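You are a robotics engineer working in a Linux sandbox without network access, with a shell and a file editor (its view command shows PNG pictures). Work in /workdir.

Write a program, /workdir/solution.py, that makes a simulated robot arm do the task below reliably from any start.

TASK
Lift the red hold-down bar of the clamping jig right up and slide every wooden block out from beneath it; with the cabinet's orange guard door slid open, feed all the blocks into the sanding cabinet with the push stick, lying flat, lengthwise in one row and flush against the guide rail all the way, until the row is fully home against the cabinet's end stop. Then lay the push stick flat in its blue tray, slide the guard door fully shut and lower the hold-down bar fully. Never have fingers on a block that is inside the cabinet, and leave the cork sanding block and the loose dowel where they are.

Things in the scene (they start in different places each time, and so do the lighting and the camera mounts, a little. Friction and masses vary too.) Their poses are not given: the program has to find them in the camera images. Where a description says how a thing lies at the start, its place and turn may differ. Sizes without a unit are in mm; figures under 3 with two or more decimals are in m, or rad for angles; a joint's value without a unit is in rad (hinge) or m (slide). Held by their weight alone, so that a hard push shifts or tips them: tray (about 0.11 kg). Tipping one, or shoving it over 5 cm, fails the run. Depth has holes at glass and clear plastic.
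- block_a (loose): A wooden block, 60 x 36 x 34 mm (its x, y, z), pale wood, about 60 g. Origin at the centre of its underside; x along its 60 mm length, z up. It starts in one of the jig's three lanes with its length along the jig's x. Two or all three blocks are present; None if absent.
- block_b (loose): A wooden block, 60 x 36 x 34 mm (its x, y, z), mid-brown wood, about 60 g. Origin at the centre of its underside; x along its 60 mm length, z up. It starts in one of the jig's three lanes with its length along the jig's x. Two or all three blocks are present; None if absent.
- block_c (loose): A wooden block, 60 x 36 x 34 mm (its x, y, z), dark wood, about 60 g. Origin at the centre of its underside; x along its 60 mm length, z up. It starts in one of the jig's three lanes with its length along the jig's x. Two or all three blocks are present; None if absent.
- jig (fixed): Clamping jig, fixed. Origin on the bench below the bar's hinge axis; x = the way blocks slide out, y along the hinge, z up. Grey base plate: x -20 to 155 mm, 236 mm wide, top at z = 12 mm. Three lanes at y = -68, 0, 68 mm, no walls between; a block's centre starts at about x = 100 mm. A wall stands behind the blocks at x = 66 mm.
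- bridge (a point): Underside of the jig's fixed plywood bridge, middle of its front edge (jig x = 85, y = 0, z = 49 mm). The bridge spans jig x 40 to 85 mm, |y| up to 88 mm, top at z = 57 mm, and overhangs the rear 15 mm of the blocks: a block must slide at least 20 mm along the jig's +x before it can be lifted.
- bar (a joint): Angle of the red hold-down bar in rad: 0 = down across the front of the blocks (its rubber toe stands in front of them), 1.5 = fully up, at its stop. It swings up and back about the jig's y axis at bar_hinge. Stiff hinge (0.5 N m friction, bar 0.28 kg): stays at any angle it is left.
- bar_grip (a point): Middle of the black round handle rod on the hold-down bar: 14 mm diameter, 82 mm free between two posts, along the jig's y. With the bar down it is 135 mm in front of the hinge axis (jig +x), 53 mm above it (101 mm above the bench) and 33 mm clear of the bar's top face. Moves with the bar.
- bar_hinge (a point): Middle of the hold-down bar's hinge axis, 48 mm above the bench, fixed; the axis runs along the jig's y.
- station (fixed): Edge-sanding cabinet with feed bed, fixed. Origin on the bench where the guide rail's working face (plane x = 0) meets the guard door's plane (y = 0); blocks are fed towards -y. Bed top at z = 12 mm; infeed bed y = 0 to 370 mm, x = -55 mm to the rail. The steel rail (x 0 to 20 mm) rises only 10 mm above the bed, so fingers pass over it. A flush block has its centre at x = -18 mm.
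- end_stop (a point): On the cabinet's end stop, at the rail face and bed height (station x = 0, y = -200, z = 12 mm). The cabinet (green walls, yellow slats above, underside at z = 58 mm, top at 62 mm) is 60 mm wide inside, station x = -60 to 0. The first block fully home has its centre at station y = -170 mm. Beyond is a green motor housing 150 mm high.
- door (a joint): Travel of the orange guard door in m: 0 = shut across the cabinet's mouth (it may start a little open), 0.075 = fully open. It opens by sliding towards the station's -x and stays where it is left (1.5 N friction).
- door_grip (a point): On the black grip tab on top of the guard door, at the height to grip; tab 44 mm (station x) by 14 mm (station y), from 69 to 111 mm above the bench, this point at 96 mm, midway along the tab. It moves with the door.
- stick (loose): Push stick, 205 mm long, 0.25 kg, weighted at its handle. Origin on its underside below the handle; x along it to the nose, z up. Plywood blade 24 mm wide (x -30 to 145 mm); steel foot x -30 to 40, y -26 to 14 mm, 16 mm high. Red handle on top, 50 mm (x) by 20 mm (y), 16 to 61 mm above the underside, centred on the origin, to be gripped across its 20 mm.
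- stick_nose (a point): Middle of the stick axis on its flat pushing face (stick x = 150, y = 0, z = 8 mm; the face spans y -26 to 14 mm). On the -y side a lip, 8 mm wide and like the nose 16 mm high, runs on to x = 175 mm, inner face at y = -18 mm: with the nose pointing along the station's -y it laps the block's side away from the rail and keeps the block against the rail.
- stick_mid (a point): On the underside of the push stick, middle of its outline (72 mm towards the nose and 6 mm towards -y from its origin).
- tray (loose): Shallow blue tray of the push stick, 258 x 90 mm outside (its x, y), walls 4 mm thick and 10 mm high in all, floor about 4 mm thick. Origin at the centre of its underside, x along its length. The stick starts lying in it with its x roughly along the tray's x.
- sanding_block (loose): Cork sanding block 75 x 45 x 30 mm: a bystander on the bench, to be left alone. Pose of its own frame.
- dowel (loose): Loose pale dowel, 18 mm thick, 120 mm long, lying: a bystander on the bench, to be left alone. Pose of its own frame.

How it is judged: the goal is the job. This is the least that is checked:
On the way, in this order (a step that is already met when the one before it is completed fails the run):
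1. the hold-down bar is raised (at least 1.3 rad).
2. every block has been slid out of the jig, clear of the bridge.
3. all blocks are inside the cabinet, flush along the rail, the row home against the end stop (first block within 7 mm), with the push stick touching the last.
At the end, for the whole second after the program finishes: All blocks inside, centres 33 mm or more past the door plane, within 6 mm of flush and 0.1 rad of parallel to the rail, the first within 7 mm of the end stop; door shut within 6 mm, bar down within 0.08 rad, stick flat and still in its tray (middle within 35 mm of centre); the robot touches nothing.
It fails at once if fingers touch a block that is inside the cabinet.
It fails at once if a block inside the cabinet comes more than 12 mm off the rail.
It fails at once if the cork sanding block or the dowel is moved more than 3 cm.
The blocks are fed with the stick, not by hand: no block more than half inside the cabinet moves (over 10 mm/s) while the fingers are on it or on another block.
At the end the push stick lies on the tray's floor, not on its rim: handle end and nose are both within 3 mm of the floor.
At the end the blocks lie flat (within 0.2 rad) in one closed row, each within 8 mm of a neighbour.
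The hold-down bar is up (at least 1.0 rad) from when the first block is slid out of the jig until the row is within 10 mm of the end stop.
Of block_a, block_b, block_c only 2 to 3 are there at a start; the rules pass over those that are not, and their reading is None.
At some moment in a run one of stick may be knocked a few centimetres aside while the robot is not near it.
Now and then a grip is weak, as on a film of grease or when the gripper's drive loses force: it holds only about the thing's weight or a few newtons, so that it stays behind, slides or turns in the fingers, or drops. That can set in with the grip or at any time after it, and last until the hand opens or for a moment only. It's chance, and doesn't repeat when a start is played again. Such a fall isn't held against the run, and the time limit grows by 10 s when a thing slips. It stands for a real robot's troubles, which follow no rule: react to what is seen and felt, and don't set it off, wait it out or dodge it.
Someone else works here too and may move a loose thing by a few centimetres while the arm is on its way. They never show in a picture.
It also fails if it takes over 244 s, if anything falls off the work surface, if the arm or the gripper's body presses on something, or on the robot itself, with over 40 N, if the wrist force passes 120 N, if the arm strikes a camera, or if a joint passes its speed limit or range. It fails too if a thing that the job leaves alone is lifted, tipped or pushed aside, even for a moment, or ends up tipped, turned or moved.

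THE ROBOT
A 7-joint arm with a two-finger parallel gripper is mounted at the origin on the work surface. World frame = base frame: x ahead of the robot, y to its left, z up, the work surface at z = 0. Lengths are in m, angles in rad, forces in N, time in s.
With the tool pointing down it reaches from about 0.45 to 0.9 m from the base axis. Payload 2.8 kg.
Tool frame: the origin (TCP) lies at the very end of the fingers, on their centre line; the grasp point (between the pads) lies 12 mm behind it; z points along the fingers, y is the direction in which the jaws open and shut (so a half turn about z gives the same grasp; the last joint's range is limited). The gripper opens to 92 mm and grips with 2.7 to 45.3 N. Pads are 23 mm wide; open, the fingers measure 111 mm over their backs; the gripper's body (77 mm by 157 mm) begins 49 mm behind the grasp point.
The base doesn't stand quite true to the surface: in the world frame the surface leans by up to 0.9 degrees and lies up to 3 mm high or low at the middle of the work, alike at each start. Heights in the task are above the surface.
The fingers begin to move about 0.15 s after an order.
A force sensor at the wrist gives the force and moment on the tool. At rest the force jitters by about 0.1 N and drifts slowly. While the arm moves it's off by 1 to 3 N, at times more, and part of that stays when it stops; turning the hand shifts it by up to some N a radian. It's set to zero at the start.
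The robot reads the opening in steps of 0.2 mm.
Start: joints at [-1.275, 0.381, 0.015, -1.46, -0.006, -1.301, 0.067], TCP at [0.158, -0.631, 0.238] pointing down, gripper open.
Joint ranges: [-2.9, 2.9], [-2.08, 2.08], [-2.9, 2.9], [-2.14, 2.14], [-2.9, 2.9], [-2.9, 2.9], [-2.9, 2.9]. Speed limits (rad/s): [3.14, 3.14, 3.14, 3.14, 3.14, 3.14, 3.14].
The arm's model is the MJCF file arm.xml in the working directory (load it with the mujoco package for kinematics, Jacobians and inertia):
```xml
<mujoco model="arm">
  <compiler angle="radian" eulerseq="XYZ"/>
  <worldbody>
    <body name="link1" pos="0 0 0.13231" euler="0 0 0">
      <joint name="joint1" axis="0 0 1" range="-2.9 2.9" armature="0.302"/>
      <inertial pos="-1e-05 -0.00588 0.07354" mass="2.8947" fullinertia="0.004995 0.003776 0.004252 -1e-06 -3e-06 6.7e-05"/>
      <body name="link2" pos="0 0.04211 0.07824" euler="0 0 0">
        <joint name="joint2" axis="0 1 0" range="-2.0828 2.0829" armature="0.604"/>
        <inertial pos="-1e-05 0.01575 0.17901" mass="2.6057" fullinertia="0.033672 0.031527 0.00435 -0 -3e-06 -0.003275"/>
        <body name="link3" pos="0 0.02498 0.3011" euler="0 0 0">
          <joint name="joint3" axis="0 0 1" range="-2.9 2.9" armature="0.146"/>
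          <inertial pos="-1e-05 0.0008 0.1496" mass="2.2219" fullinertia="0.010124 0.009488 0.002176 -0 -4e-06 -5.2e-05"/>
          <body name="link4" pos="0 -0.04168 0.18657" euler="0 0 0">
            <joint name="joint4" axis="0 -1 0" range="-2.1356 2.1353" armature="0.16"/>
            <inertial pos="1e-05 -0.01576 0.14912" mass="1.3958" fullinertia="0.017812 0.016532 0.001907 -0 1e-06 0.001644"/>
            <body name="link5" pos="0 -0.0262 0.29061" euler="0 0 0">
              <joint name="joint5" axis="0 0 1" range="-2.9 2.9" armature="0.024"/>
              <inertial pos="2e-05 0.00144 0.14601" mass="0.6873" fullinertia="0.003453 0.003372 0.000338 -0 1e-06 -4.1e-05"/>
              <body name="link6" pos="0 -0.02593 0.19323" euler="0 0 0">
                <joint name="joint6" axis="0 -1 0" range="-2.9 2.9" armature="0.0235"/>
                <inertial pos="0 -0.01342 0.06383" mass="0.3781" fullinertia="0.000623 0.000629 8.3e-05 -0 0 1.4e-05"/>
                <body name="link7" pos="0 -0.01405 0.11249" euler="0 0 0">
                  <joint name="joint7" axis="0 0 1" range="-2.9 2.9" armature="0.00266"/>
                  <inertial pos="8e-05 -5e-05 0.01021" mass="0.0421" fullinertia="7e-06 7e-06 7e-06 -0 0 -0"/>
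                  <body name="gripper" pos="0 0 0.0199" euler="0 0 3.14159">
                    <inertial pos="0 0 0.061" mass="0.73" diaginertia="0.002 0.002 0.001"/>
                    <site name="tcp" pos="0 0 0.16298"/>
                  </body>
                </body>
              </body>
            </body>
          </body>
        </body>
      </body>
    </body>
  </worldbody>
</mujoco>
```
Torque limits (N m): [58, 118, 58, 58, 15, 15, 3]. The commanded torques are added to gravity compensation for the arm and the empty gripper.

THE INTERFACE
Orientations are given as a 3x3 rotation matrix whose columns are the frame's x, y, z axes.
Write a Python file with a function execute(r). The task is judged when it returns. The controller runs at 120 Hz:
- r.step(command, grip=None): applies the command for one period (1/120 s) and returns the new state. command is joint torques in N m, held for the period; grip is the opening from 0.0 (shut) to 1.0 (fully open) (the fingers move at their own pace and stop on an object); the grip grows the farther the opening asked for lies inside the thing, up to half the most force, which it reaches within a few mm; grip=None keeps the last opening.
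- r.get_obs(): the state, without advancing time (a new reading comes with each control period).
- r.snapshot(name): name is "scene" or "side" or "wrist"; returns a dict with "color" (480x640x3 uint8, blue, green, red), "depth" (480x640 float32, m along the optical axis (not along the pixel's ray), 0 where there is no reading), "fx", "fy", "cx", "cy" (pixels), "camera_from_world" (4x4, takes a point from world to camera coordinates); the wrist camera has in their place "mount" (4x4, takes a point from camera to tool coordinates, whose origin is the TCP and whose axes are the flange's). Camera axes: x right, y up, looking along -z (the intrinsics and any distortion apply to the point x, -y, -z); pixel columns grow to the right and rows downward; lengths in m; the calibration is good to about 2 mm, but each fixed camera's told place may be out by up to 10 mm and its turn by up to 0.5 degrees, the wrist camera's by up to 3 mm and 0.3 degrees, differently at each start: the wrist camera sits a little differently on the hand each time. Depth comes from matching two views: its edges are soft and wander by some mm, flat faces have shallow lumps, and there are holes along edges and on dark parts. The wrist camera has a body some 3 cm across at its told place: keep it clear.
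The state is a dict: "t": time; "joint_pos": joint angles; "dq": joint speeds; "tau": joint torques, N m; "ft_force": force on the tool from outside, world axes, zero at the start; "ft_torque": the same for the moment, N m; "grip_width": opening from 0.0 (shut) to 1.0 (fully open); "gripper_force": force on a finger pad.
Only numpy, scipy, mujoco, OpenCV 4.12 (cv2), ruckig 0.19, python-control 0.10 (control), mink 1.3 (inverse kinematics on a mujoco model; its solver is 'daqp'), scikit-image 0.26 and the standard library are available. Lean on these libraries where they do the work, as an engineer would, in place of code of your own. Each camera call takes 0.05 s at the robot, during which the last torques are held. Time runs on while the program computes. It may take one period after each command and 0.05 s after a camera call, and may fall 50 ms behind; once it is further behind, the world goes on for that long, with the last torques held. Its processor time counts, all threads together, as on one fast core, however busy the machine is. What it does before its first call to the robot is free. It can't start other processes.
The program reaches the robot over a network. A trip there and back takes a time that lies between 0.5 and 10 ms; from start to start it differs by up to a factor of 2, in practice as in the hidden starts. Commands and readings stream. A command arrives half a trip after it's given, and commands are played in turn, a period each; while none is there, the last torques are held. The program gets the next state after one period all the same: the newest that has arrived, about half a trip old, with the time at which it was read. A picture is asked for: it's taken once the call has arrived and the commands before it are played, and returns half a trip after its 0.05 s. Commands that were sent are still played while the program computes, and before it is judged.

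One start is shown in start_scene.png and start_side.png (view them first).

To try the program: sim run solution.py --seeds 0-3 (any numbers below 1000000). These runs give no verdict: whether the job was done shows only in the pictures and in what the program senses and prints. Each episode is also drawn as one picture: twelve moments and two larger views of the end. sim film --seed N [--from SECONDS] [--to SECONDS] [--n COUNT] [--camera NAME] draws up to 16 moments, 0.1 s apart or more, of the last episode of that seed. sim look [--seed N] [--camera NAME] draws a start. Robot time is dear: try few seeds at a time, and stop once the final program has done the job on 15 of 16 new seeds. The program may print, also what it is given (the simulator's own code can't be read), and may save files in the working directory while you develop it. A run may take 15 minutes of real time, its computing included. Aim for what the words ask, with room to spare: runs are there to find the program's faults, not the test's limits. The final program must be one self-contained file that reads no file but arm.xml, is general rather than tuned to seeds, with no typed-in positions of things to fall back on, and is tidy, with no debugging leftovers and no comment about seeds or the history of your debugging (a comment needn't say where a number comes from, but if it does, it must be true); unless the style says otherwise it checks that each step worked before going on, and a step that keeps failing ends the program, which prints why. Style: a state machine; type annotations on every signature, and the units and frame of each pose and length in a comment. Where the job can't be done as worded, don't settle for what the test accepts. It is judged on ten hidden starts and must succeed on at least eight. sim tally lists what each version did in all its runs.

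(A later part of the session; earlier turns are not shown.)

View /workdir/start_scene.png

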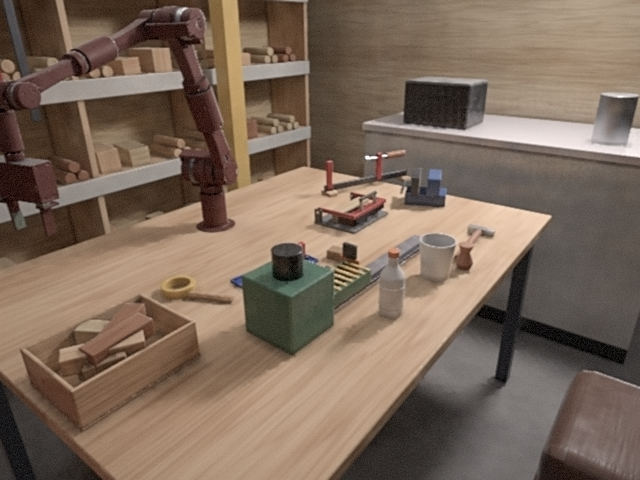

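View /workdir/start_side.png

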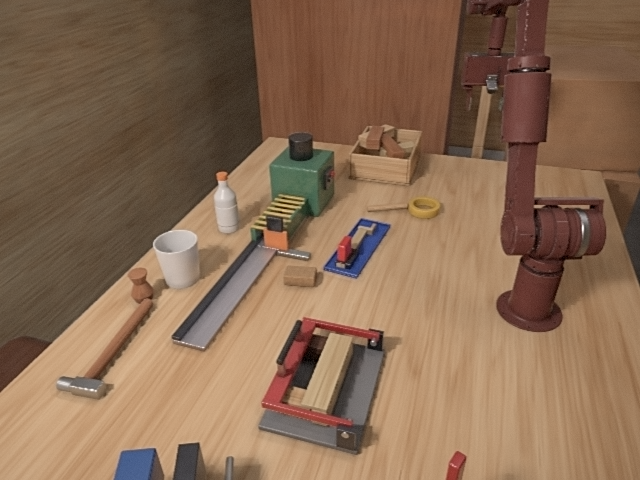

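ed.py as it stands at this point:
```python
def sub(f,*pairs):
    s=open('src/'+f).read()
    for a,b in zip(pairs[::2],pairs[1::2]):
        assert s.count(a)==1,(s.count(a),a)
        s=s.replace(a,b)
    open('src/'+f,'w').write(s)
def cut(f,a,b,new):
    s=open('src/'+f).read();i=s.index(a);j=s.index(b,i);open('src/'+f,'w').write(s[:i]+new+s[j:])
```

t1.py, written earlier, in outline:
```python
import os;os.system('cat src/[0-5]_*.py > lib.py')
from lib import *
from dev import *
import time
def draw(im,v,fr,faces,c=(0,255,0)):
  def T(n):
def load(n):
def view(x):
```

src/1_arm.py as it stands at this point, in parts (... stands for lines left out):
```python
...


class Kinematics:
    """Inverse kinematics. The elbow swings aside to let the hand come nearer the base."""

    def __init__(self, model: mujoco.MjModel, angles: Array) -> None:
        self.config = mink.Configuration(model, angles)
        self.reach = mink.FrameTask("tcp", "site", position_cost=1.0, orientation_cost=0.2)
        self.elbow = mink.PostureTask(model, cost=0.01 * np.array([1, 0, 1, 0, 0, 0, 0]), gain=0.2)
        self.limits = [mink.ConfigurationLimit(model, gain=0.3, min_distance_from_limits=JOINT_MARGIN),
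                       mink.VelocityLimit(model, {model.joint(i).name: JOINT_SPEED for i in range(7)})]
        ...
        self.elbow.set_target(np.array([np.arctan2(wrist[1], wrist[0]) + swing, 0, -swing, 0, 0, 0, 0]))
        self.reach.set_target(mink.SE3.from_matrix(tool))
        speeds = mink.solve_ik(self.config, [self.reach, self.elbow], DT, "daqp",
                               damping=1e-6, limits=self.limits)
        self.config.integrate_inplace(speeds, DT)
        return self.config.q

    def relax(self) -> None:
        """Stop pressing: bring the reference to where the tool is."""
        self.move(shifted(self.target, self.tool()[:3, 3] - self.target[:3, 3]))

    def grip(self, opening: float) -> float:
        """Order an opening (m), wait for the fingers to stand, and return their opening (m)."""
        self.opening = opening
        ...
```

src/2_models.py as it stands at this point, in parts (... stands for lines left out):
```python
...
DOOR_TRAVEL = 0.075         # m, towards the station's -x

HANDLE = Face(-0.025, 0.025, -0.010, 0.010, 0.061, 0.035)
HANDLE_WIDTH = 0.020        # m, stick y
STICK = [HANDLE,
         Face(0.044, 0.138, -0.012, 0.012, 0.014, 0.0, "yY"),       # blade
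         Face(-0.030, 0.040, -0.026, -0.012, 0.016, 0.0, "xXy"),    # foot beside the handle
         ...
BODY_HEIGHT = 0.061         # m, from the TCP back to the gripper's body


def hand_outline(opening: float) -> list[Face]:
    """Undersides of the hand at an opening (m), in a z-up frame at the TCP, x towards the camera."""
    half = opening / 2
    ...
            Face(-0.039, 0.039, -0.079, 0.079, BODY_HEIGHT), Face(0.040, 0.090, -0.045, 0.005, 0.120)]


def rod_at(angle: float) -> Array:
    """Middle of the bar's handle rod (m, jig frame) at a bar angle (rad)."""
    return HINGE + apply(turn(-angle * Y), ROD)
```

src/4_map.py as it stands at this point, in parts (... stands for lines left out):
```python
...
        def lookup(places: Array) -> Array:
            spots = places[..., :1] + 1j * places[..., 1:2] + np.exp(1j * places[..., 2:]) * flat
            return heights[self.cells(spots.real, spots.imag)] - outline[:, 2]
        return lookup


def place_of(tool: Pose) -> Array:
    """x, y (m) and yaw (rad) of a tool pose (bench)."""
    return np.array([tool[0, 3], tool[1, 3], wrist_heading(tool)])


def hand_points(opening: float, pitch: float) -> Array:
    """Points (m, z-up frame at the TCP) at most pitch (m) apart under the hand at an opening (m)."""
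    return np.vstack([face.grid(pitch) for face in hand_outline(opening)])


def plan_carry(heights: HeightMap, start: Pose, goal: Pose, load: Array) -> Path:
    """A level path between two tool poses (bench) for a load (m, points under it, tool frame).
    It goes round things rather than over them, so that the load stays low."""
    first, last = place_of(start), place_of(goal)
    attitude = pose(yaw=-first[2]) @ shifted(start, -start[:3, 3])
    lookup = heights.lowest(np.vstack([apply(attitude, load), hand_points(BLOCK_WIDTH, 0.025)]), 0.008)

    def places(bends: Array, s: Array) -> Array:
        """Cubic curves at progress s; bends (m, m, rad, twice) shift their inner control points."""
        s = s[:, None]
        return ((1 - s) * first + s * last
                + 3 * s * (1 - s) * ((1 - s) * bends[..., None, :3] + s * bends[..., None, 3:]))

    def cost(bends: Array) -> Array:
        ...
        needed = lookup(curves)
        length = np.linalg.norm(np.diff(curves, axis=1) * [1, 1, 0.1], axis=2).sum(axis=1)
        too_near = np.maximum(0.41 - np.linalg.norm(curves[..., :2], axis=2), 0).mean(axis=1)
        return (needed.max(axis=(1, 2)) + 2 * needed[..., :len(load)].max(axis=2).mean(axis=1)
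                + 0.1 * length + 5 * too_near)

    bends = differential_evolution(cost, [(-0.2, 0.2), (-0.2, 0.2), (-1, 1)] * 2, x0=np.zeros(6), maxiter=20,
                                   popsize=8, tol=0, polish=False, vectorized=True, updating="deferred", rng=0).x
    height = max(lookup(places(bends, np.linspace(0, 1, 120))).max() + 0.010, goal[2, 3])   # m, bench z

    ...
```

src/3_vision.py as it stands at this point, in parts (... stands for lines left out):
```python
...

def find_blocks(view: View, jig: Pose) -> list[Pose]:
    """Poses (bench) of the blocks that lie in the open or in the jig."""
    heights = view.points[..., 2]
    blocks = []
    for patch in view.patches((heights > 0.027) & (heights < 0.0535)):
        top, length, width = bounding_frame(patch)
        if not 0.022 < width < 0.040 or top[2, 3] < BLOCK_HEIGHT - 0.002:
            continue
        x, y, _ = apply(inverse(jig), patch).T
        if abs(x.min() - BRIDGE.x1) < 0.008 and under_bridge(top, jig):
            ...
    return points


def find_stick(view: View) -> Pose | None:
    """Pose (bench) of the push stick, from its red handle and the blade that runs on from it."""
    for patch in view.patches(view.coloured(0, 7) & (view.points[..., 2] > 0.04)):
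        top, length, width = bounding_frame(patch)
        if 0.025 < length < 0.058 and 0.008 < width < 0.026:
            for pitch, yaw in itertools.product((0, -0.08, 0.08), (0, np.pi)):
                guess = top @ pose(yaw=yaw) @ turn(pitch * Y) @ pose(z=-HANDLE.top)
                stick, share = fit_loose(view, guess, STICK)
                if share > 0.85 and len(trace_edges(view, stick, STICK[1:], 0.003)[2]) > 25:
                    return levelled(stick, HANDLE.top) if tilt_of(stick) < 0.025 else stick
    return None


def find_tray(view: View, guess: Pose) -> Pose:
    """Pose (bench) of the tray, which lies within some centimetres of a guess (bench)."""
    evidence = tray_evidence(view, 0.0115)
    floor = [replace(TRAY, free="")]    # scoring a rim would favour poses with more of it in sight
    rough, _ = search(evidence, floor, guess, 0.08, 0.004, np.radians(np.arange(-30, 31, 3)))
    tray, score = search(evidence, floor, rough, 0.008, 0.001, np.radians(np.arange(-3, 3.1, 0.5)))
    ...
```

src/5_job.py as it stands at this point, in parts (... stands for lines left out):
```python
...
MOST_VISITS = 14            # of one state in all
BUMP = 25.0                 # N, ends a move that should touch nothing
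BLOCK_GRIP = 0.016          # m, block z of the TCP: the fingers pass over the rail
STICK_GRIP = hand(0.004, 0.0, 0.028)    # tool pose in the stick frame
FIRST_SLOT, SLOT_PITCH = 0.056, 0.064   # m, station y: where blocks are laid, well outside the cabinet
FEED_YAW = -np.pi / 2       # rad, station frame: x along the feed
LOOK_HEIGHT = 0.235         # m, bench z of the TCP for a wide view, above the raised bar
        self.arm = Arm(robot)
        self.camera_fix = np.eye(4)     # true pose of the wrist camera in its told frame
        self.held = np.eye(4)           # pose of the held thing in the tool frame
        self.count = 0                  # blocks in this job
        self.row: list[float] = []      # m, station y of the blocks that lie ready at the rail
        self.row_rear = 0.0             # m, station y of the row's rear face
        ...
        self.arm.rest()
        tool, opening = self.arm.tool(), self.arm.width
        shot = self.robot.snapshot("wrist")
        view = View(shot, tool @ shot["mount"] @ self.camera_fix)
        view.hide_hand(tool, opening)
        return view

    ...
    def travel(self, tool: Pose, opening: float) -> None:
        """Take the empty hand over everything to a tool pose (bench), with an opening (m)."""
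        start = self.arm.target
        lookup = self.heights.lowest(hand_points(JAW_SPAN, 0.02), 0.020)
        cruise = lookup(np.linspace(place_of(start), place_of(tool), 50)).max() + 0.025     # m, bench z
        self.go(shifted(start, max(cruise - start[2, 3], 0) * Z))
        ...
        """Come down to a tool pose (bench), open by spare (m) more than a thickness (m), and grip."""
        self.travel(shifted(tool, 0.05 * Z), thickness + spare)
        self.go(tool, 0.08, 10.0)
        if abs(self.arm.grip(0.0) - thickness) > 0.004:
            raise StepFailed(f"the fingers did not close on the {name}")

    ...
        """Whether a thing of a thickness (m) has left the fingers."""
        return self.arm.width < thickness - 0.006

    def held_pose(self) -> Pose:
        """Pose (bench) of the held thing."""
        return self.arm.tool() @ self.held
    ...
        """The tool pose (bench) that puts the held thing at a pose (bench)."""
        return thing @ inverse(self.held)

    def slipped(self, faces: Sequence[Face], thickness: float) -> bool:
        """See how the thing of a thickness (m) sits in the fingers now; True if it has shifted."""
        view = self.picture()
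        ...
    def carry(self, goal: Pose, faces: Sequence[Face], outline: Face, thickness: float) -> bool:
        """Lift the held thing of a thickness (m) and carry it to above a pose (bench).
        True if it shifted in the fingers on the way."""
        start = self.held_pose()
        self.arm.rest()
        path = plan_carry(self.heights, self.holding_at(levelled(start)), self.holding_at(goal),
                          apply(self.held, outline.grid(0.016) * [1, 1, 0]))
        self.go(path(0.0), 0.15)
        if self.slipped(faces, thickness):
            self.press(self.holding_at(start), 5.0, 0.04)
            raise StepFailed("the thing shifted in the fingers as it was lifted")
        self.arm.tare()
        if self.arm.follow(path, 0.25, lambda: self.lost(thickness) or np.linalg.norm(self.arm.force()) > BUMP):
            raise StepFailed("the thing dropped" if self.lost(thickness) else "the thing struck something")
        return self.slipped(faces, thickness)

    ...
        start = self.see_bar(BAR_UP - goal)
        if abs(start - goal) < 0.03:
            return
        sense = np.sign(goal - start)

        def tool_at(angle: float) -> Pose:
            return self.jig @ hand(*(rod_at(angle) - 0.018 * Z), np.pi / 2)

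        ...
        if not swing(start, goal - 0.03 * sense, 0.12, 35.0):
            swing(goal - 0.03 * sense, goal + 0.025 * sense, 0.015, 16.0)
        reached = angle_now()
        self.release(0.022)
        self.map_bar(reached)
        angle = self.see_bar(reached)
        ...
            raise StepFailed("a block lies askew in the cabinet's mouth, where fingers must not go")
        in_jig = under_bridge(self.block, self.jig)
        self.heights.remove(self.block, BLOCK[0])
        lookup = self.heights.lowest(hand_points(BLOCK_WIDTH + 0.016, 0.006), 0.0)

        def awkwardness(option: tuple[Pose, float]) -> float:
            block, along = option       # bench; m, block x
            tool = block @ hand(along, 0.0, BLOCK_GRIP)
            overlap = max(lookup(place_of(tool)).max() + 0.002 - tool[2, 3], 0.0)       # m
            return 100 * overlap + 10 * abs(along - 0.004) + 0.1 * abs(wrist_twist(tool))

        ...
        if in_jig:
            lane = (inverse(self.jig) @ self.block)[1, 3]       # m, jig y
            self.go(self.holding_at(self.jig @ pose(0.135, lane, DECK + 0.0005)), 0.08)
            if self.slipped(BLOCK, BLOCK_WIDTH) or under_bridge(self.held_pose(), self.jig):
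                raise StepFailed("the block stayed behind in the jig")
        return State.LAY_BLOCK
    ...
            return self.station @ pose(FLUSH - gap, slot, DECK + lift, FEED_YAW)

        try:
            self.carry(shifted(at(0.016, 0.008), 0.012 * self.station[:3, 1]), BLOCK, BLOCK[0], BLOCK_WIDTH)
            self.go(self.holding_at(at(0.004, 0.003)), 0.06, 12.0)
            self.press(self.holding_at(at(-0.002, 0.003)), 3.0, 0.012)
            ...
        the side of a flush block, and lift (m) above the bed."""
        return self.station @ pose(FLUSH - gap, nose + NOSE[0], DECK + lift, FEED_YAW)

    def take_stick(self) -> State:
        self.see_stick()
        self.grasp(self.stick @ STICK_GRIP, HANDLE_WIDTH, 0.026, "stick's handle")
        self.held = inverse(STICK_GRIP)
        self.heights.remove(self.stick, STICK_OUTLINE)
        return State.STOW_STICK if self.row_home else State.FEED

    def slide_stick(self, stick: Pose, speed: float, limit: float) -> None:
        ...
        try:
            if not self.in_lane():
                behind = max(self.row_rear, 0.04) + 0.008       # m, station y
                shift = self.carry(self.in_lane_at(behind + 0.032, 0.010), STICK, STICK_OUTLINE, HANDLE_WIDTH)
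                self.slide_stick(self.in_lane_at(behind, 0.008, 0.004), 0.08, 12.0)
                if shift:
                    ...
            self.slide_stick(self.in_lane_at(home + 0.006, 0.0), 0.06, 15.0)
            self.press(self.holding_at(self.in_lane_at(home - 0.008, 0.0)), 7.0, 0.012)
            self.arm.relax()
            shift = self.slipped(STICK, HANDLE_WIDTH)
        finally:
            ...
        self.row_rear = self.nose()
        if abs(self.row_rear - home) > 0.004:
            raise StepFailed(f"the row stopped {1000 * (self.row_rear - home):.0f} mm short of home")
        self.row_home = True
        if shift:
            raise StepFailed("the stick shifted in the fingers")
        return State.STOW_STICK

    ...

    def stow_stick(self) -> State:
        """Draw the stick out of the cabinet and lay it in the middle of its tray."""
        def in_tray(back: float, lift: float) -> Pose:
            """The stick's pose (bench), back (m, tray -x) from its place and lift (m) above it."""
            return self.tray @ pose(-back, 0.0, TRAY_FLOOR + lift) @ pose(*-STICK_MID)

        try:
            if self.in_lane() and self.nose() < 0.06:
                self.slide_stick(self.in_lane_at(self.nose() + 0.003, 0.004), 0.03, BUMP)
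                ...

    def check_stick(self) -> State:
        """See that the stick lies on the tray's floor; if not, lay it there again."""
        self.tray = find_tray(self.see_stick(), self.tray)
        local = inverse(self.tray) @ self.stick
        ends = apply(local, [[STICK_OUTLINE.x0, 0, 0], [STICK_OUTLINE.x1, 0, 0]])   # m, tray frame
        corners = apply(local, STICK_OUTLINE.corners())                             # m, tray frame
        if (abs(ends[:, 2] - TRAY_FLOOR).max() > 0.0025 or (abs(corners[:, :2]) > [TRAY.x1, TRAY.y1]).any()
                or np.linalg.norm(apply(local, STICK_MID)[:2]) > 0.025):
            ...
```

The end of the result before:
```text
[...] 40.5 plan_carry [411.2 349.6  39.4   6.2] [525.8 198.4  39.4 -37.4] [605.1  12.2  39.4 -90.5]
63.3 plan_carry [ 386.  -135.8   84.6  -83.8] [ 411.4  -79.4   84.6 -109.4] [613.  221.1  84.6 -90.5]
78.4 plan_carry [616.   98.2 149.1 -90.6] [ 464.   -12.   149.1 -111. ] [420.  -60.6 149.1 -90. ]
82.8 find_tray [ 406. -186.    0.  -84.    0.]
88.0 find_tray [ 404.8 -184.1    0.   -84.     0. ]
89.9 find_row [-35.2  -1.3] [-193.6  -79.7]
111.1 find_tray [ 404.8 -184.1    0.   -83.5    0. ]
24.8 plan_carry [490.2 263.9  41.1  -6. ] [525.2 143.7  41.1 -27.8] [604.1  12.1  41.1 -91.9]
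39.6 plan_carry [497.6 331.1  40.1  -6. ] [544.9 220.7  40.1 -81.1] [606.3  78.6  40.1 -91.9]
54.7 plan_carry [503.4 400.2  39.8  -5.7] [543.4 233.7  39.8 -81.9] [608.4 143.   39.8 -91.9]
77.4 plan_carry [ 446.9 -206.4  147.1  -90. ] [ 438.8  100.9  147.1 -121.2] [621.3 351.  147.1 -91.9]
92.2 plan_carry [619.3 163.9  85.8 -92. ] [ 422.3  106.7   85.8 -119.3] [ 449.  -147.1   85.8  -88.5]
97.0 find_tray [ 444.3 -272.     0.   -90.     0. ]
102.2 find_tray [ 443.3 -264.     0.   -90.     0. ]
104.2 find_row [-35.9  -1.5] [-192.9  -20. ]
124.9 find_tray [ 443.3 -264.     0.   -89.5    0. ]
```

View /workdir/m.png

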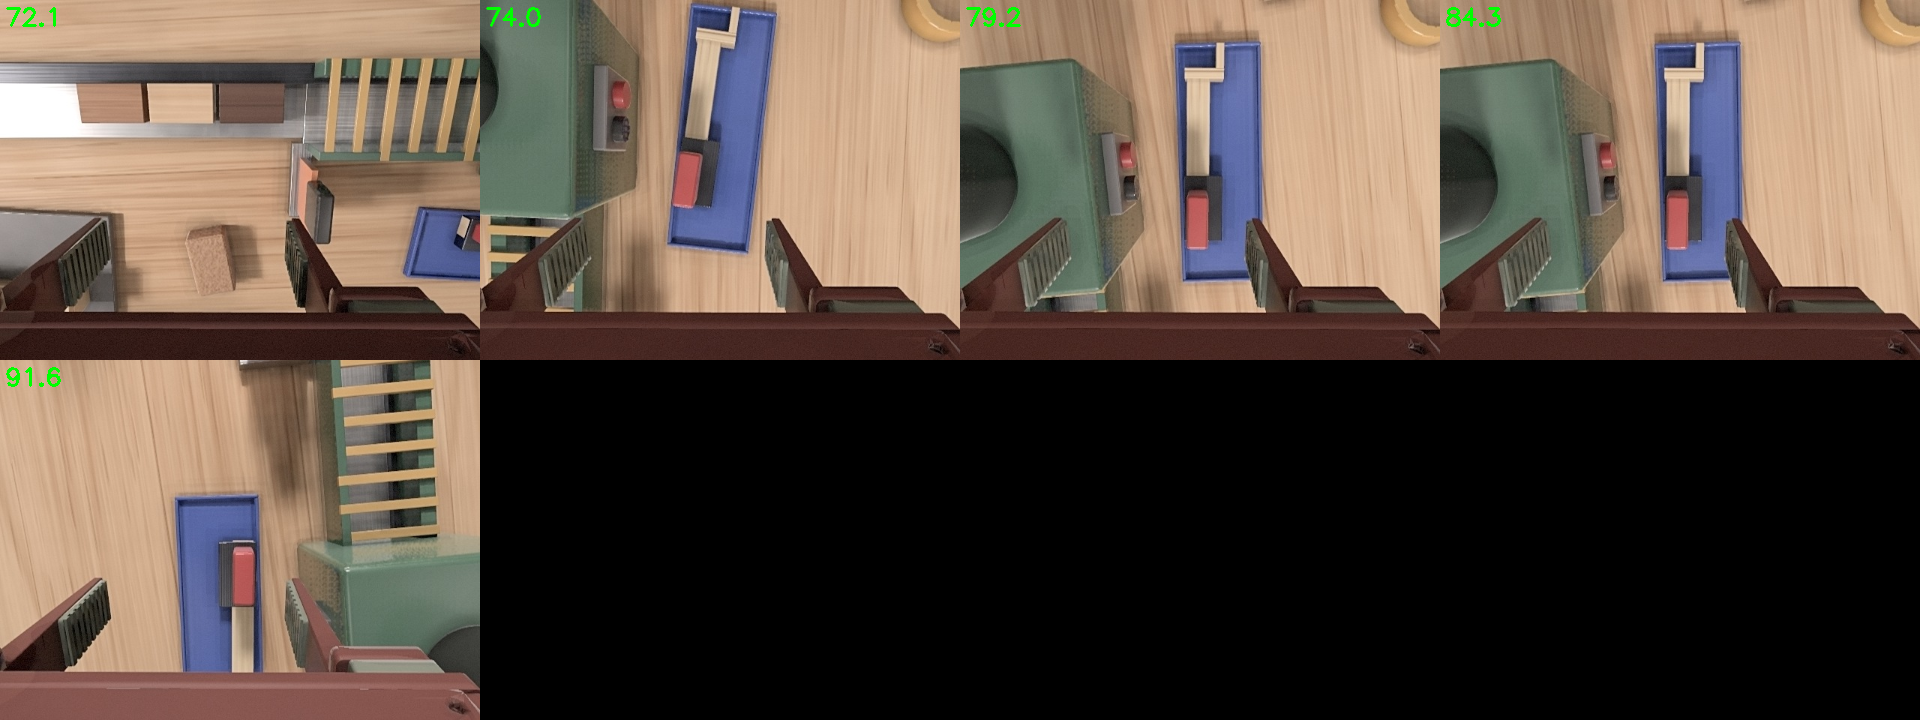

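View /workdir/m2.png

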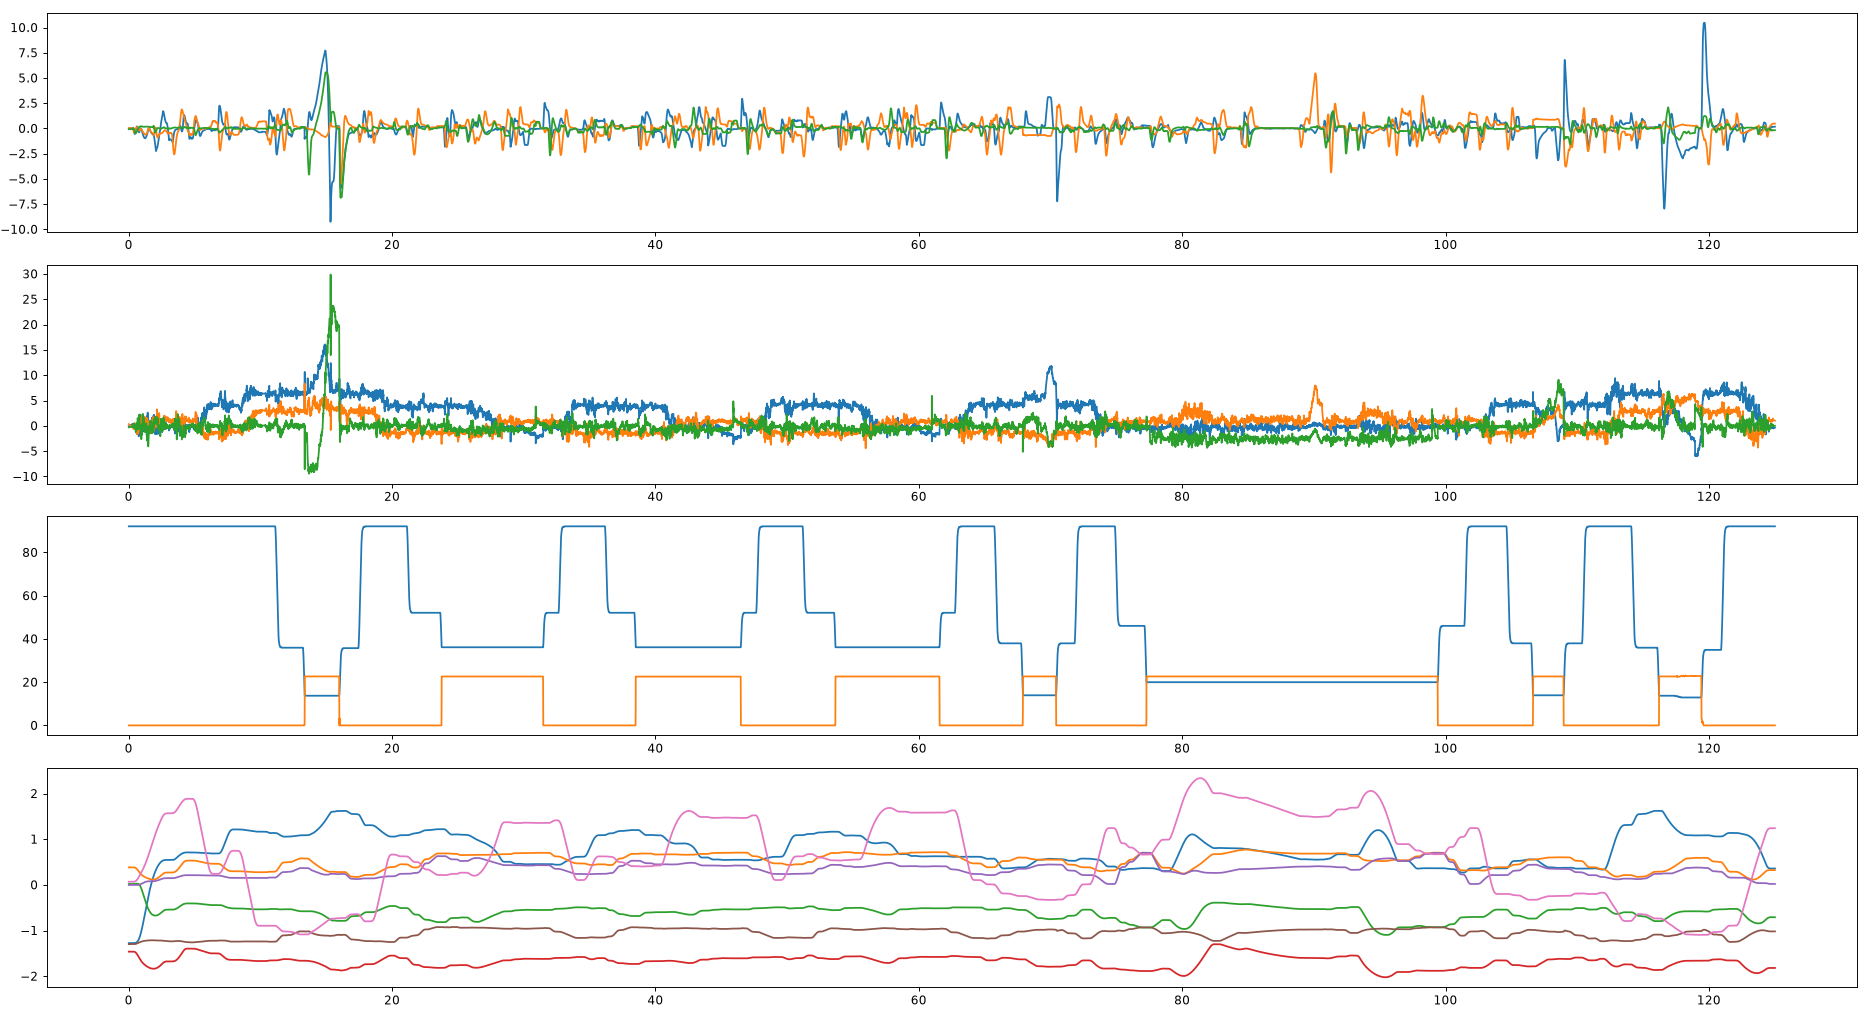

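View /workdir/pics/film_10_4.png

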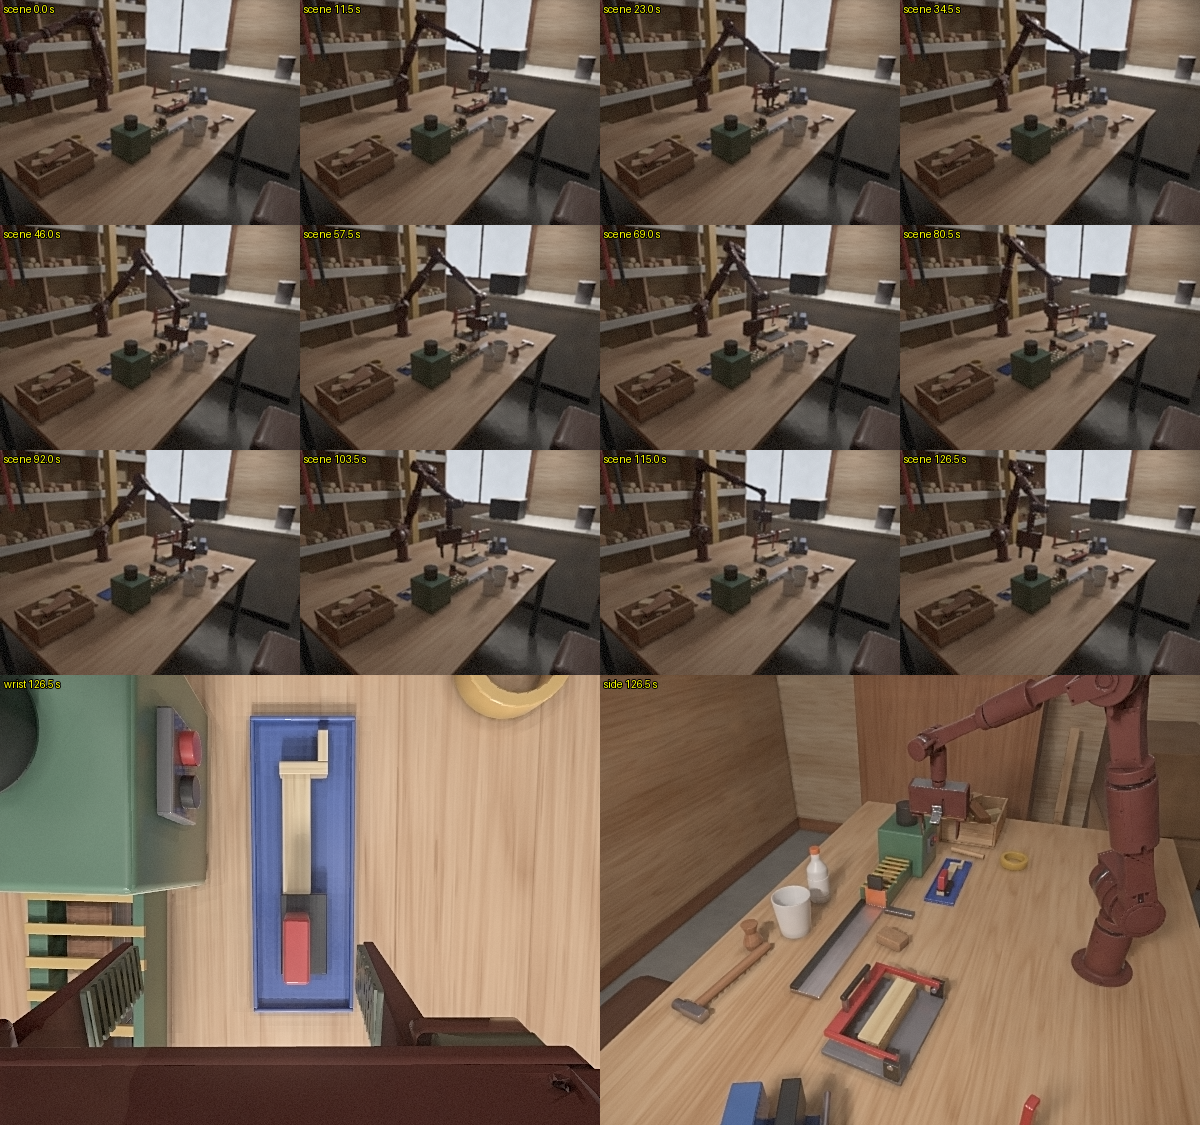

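```bash
cd /workdir; python - <<'E'
from ed import *
sub('1_arm.py',"orientation_cost=0.2","orientation_cost=0.06","cost=0.01 *","cost=0.003 *","damping=1e-6","damping=1e-7",
'The elbow swings aside to let the hand come nearer the base."""','The elbow swings aside to let the hand come nearer the base;\n    nearer still, the hand keeps its place and tilts a little."""',
'''        self.move(shifted(self.target, self.tool()[:3, 3] - self.target[:3, 3]))
''','''        self.move(shifted(self.target, self.tool()[:3, 3] - self.target[:3, 3]))
        self.integral[:] = 0
''')
cut('2_models.py',"def hand_outline","def rod_at",'''def hand_points(opening: float, pitch: float) -> Array:
    """Points (m, tool frame) at most pitch (m) apart under the fingers at an opening (m),
    the gripper's body and the wrist camera."""
    half = opening / 2
    parts = [Face(-0.012, 0.012, half, half + 0.010, 0.0), Face(-0.012, 0.012, -half - 0.010, -half, 0.0),
             Face(-0.039, 0.039, -0.079, 0.079, -BODY_HEIGHT), Face(0.040, 0.090, -0.005, 0.045, -0.120)]
    return np.vstack([part.grid(pitch) for part in parts])


''')
cut('3_vision.py',"def find_stick","def find_tray",'''def find_stick(view: View) -> Pose | None:
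    """Pose (bench) of the push stick, from its red handle and the blade that runs on from it."""
    best, most_edges = None, 35
    for patch in view.patches(view.coloured(0, 7) & (view.points[..., 2] > 0.04)):
        top, length, width = bounding_frame(patch)
        if 0.025 < length < 0.058 and 0.008 < width < 0.026:
            for pitch, yaw in itertools.product((0, -0.08, 0.08), (0, np.pi)):
                guess = top @ pose(yaw=yaw) @ turn(pitch * Y) @ pose(z=-HANDLE.top)
                stick, share = fit_loose(view, guess, STICK)
                edges = len(trace_edges(view, stick, STICK[1:], 0.003)[2])
                if share > 0.85 and edges > most_edges:
                    best = levelled(stick, HANDLE.top) if tilt_of(stick) < 0.02 else stick
                    most_edges = edges
    return best


''')
sub('3_vision.py','''    heights = view.points[..., 2]
    blocks = []
    for patch in view.patches((heights > 0.027) & (heights < 0.0535)):
        top, length, width = bounding_frame(patch)
        if not 0.022 < width < 0.040 or top[2, 3] < BLOCK_HEIGHT - 0.002:
''','''    x, y, z = cv2.split(cv2.transform(cv2.blur(view.points, (3, 3)), inverse(jig)[:3]))
    bridge = (x < BRIDGE.x1 + 0.005) & (abs(y) < CROSSBAR.y1 + 0.02) & (z > BRIDGE.top - 0.005)
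    blocks = []
    for patch in view.patches((z > BLOCK_HEIGHT - 0.002) & (z < 0.059) & ~bridge):   # above the cork block
        top, length, width = bounding_frame(patch)
        if not 0.022 < width < 0.040:
''')
cut('4_map.py',"        return lookup\n","    def places(",'''        return lookup

    def overlap(self, tool: Pose, opening: float, margin: float) -> float:
        """How far (m) the hand at a pose (bench) and opening (m) reaches down into things within margin (m)."""
        lookup = self.lowest(apply(attitude_of(tool), hand_points(opening, 0.004)), margin)
        return max(float(lookup(place_of(tool)).max()) + 0.002 - tool[2, 3], 0.0)


def place_of(tool: Pose) -> Array:
    """x, y (m) and yaw (rad) of a tool pose (bench)."""
    return np.array([tool[0, 3], tool[1, 3], wrist_heading(tool)])


def attitude_of(tool: Pose) -> Pose:
    """A tool pose (bench) as seen from the z-up frame at its TCP that shares its yaw."""
    return inverse(pose(*tool[:3, 3], yaw_of(tool))) @ tool


def plan_carry(heights: HeightMap, start: Pose, goal: Pose, load: Array) -> Path:
    """A level path between two tool poses (bench) for a load (m, points under it, tool frame).
    It goes round things rather than over them, so that the load stays low."""
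    first, last, attitude = place_of(start), place_of(goal), attitude_of(start)
    lookup = heights.lowest(apply(attitude, np.vstack([load, hand_points(BLOCK_WIDTH, 0.025)])), 0.008)

''')
sub('4_map.py','''[(-0.2, 0.2), (-0.2, 0.2), (-1, 1)] * 2, x0=np.zeros(6), maxiter=20,
                                   popsize=8, tol=0, polish=False, vectorized=True, updating="deferred", rng=0).x''',
'''[(-0.3, 0.3), (-0.3, 0.3), (-1.3, 1.3)] * 2, x0=np.zeros(6),
                                   strategy="currenttobest1bin", maxiter=50, popsize=20, tol=0, polish=False,
                                   vectorized=True, updating="deferred", rng=0).x''',"0.41 - np","0.39 - np","2 * needed[","1.5 * needed[")
sub('5_job.py',"STICK_GRIP = hand(0.004, 0.0, 0.028)    # tool pose in the stick frame\n",
'''# Grips on the stick's handle: tool pose (stick frame) and thickness gripped (m). The
# second, end to end, is for when the gripper's body has no room beside the handle.
STICK_GRIPS = [(hand(0.004, 0.0, 0.028), HANDLE.y1 - HANDLE.y0),
               (hand(0.0, 0.003, 0.028, np.pi / 2, lean=-0.15), HANDLE.x1 - HANDLE.x0)]
''',
"        self.count = 0 ","        self.thickness = 0.0            # m, tool y, of the held thing\n        self.count = 0 ",
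"self.heights.lowest(hand_points(JAW_SPAN, 0.02), 0.020)","self.heights.lowest(apply(attitude_of(tool), hand_points(JAW_SPAN, 0.02)), 0.020)",
"        if abs(self.arm.grip(0.0)","        self.thickness = thickness\n        if abs(self.arm.grip(0.0)",
'''        lookup = self.heights.lowest(hand_points(BLOCK_WIDTH + 0.016, 0.006), 0.0)
''','',"max(lookup(place_of(tool)).max() + 0.002 - tool[2, 3], 0.0)       # m","self.heights.overlap(tool, BLOCK_WIDTH + 0.016, 0.0)",
'''        self.see_stick()
        self.grasp(self.stick @ STICK_GRIP, HANDLE_WIDTH, 0.026, "stick's handle")
        self.held = inverse(STICK_GRIP)
        self.heights.remove(self.stick, STICK_OUTLINE)
''','''        """Grip the stick so that the hand has room both here and when laying it in the tray."""
        view = self.see_stick()
        if np.linalg.norm((self.stick - self.in_tray())[:2, 3]) < 0.08:     # the tray is in this view too
            self.tray = find_tray(view, self.tray)
        self.heights.remove(self.stick, STICK_OUTLINE)
        grip, thickness = min(STICK_GRIPS, key=lambda option: sum(
            self.heights.overlap(stick @ option[0], option[1] + 0.022, 0.004)
            for stick in (self.stick, self.in_tray())))
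        self.grasp(self.stick @ grip, thickness, 0.022, "stick's handle")
        self.held = inverse(grip)
''',
'''        def in_tray(back: float, lift: float) -> Pose:
            """The stick's pose (bench), back (m, tray -x) from its place and lift (m) above it."""
            return self.tray @ pose(-back, 0.0, TRAY_FLOOR + lift) @ pose(*-STICK_MID)

''','',"    def take_stick(",'''    def in_tray(self, back: float = 0.0, lift: float = 0.0) -> Pose:
        """The stick's pose (bench), back (m, tray -x) from the tray's middle and lift (m) above its floor."""
        return self.tray @ pose(-back, 0.0, TRAY_FLOOR + lift) @ pose(*-STICK_MID)

    def take_stick(''',"        self.row_home = True\n","        self.row_home = True\n        self.heights.remove(self.station, STATION[0])\n")
cut('5_job.py',"    def lost(","    def held_pose",'''    def lost(self) -> bool:
        """Whether the held thing has left the fingers."""
        return self.arm.width < self.thickness - 0.006

''')
cut('5_job.py',"    def slipped(","        start = self.held_pose()",'''    def slipped(self, faces: Sequence[Face]) -> bool:
        """See how the held thing sits in the fingers now; True if it has shifted."""
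        view = self.picture()
        tool = view.camera @ inverse(self.mount)
        for pitch in (0.0, -0.15, 0.15, -0.3, 0.3, -0.45):      # rad, about the jaws' axis
            thing, share = fit_loose(view, tool @ turn(pitch * Y) @ self.held, faces)
            if share > 0.85:
                break
        if share <= 0.85 or self.lost():
            raise StepFailed("the thing has slipped out of the fingers")
        # The jaws leave it only to slide in their plane and to turn about their axis.
        change = inverse(tool) @ thing @ inverse(self.held)     # tool frame
        x, z, pitch = change[0, 3], change[2, 3], np.arctan2(-change[2, 0], change[0, 0])
        self.held = pose(x, 0.0, z) @ turn(pitch * Y) @ self.held
        return bool(np.hypot(x, z) > 0.005 or abs(pitch) > 0.06)

    def carry(self, goal: Pose, faces: Sequence[Face], outline: Face) -> bool:
        """Lift the held thing and carry it to above a pose (bench); True if it shifted on the way."""
''')
sub('5_job.py','''        view = View(shot, tool @ shot["mount"] @ self.camera_fix)
''','''        self.mount = shot["mount"] @ self.camera_fix
        view = View(shot, tool @ self.mount)
''',"    heights: HeightMap\n","    mount: Pose             # of the wrist camera, tool frame\n    heights: HeightMap\n")
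cut('5_job.py',"        def tool_at(","        self.release(0.022)",'''        drift = np.zeros(3)     # m, jig axes; the rod rolls along the pads, and the hand gives way

        def tool_at(angle: float) -> Pose:
            return self.jig @ hand(*(rod_at(angle) + drift - 0.018 * Z), np.pi / 2)

        def swing(first: float, last: float, speed: float, limit: float) -> float:
            """From one angle to another (rad) at speed (m/s), unless a force over limit (N) along
            the arc or a slip cuts it short; returns the angle reached (rad)."""
            angle = first

            def path(s: float) -> Pose:
                nonlocal angle, drift
                angle = first + s * (last - first)
                outward = (rod_at(angle) - HINGE) / np.linalg.norm(ROD)
                drift = drift + outward * (self.arm.force() @ self.jig[:3, :3] @ outward) * DT / 1000.0
                return tool_at(angle)

            self.arm.follow(path, speed, lambda: self.lost() or np.linalg.norm(self.arm.force()) > limit)
            return angle

        self.grasp(tool_at(start), ROD_DIAMETER, 0.022, "bar's handle")
        self.arm.tare()
        reached = swing(start, goal - 0.06 * sense, 0.09, 35.0)
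        if abs(reached - goal) < 0.07:
            swing(reached, goal + 0.03 * sense, 0.015, 18.0)
''')
s=open('src/5_job.py').read()
import re
s=re.sub(r"self\.lost\((thickness|HANDLE_WIDTH)\)","self.lost()",s)
s=s.replace("(faces, thickness)","(faces)").replace("BLOCK, BLOCK_WIDTH)","BLOCK)").replace("BLOCK[0], BLOCK_WIDTH)","BLOCK[0])").replace(", HANDLE_WIDTH)",")").replace("(in_tray(","(self.in_tray(").replace("sense = np.sign(goal - start)\n\n","sense = np.sign(goal - start)\n").replace(" along\n            the arc or a slip","\n            or a slip")
open('src/5_job.py','w').write(s)
sub('2_models.py',"HANDLE_WIDTH = 0.020        # m, stick y\n","")
E
cat > t3.py <<'E'
from t1 import *
np.set_printoptions(precision=3)
d=load(2)
for x in d['shots']:
    if x['t']>73:
        v=view(x);k=find_stick(v);print(x['t'],P(k),len(trace_edges(v,k,STICK[1:],.003)[2]))
H=HeightMap.__new__(HeightMap);H.seen,H.kept=d['seen'],d['kept'];H.remove(k,STICK_OUTLINE);print([H.overlap(k@g,w+.022,.004) for g,w in STICK_GRIPS])
import matplotlib.pyplot as plt
f,A=plt.subplots(1,4,figsize=(22,9))
for n,a in zip((1,2,3,4),A):
    d=load(n);st=d['station'];j=Job.__new__(Job);j.station=st;j.jig=d['jig'];j.tray=d['tray'];H.seen,H.kept=d['seen'],d['kept'];j.heights=H;j.map_bar(1.5)
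    H.remove(st@pose(-.03),TAB);H.add(st@pose(-.105),[TAB]);H.remove(j.tray,TRAY);g=STICK_GRIPS[0][0]
    t=time.process_time();p=plan_carry(H,j.in_tray()@g,j.in_lane_at(.254 if n in(2,4) else .19,.01)@g,apply(inverse(g),STICK_OUTLINE.grid(.016)));print(time.process_time()-t,p(0)[2,3])
    a.imshow(np.maximum(H.seen,H.kept).T,origin='lower',extent=(-.1,1.18,-.9,.9),vmax=.12,cmap='turbo');a.set_xlim(.2,.95);a.set_ylim(-.5,.6)
    for s in np.linspace(0,1,12): c=apply(p(s)@inverse(g),STICK_OUTLINE.corners());a.fill(c[:,0],c[:,1],fill=False,ec='w')
    print([ (round(x['t']),len(find_blocks(view(x),j.jig))) for x in d['shots'][6:] if x['width']>.09 and x['t']<75])
plt.tight_layout();plt.savefig('m.png',dpi=85)
E
OMP_NUM_THREADS=1 python t3.py
```

View /workdir/m.png

```text
74.0417 [ 0.518 -0.232  0.004 -1.709  0.   ] 164
79.1833 [ 0.518 -0.232  0.004 -1.71   0.   ] 164
84.2667 [ 0.518 -0.232  0.004 -1.708  0.   ] 164
91.5583 [ 0.519 -0.231  0.004 -1.711  0.   ] 103
[np.float64(0.05979091446308957), 0.0]
1.160399166 0.06678072671592235
[(11, 2), (18, 2), (21, 2), (35, 1), (37, 1), (51, 2), (52, 2), (58, 2), (60, 0)]
0.9559885059999997 0.14900000143051148
[(11, 3), (18, 3), (21, 3), (34, 1), (36, 2), (49, 2), (51, 1), (64, 3), (65, 3), (72, 3), (74, 0)]
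0.941841032000001 0.052405797235667705
[(11, 2), (18, 2), (21, 2), (35, 1), (36, 1), (50, 2), (51, 2), (58, 2), (60, 0)]
0.9222049220000006 0.0828351465165615
[(11, 3), (18, 3), (21, 3), (34, 1), (36, 2), (49, 2), (51, 1), (64, 3), (66, 3), (73, 3), (75, 0)]
```

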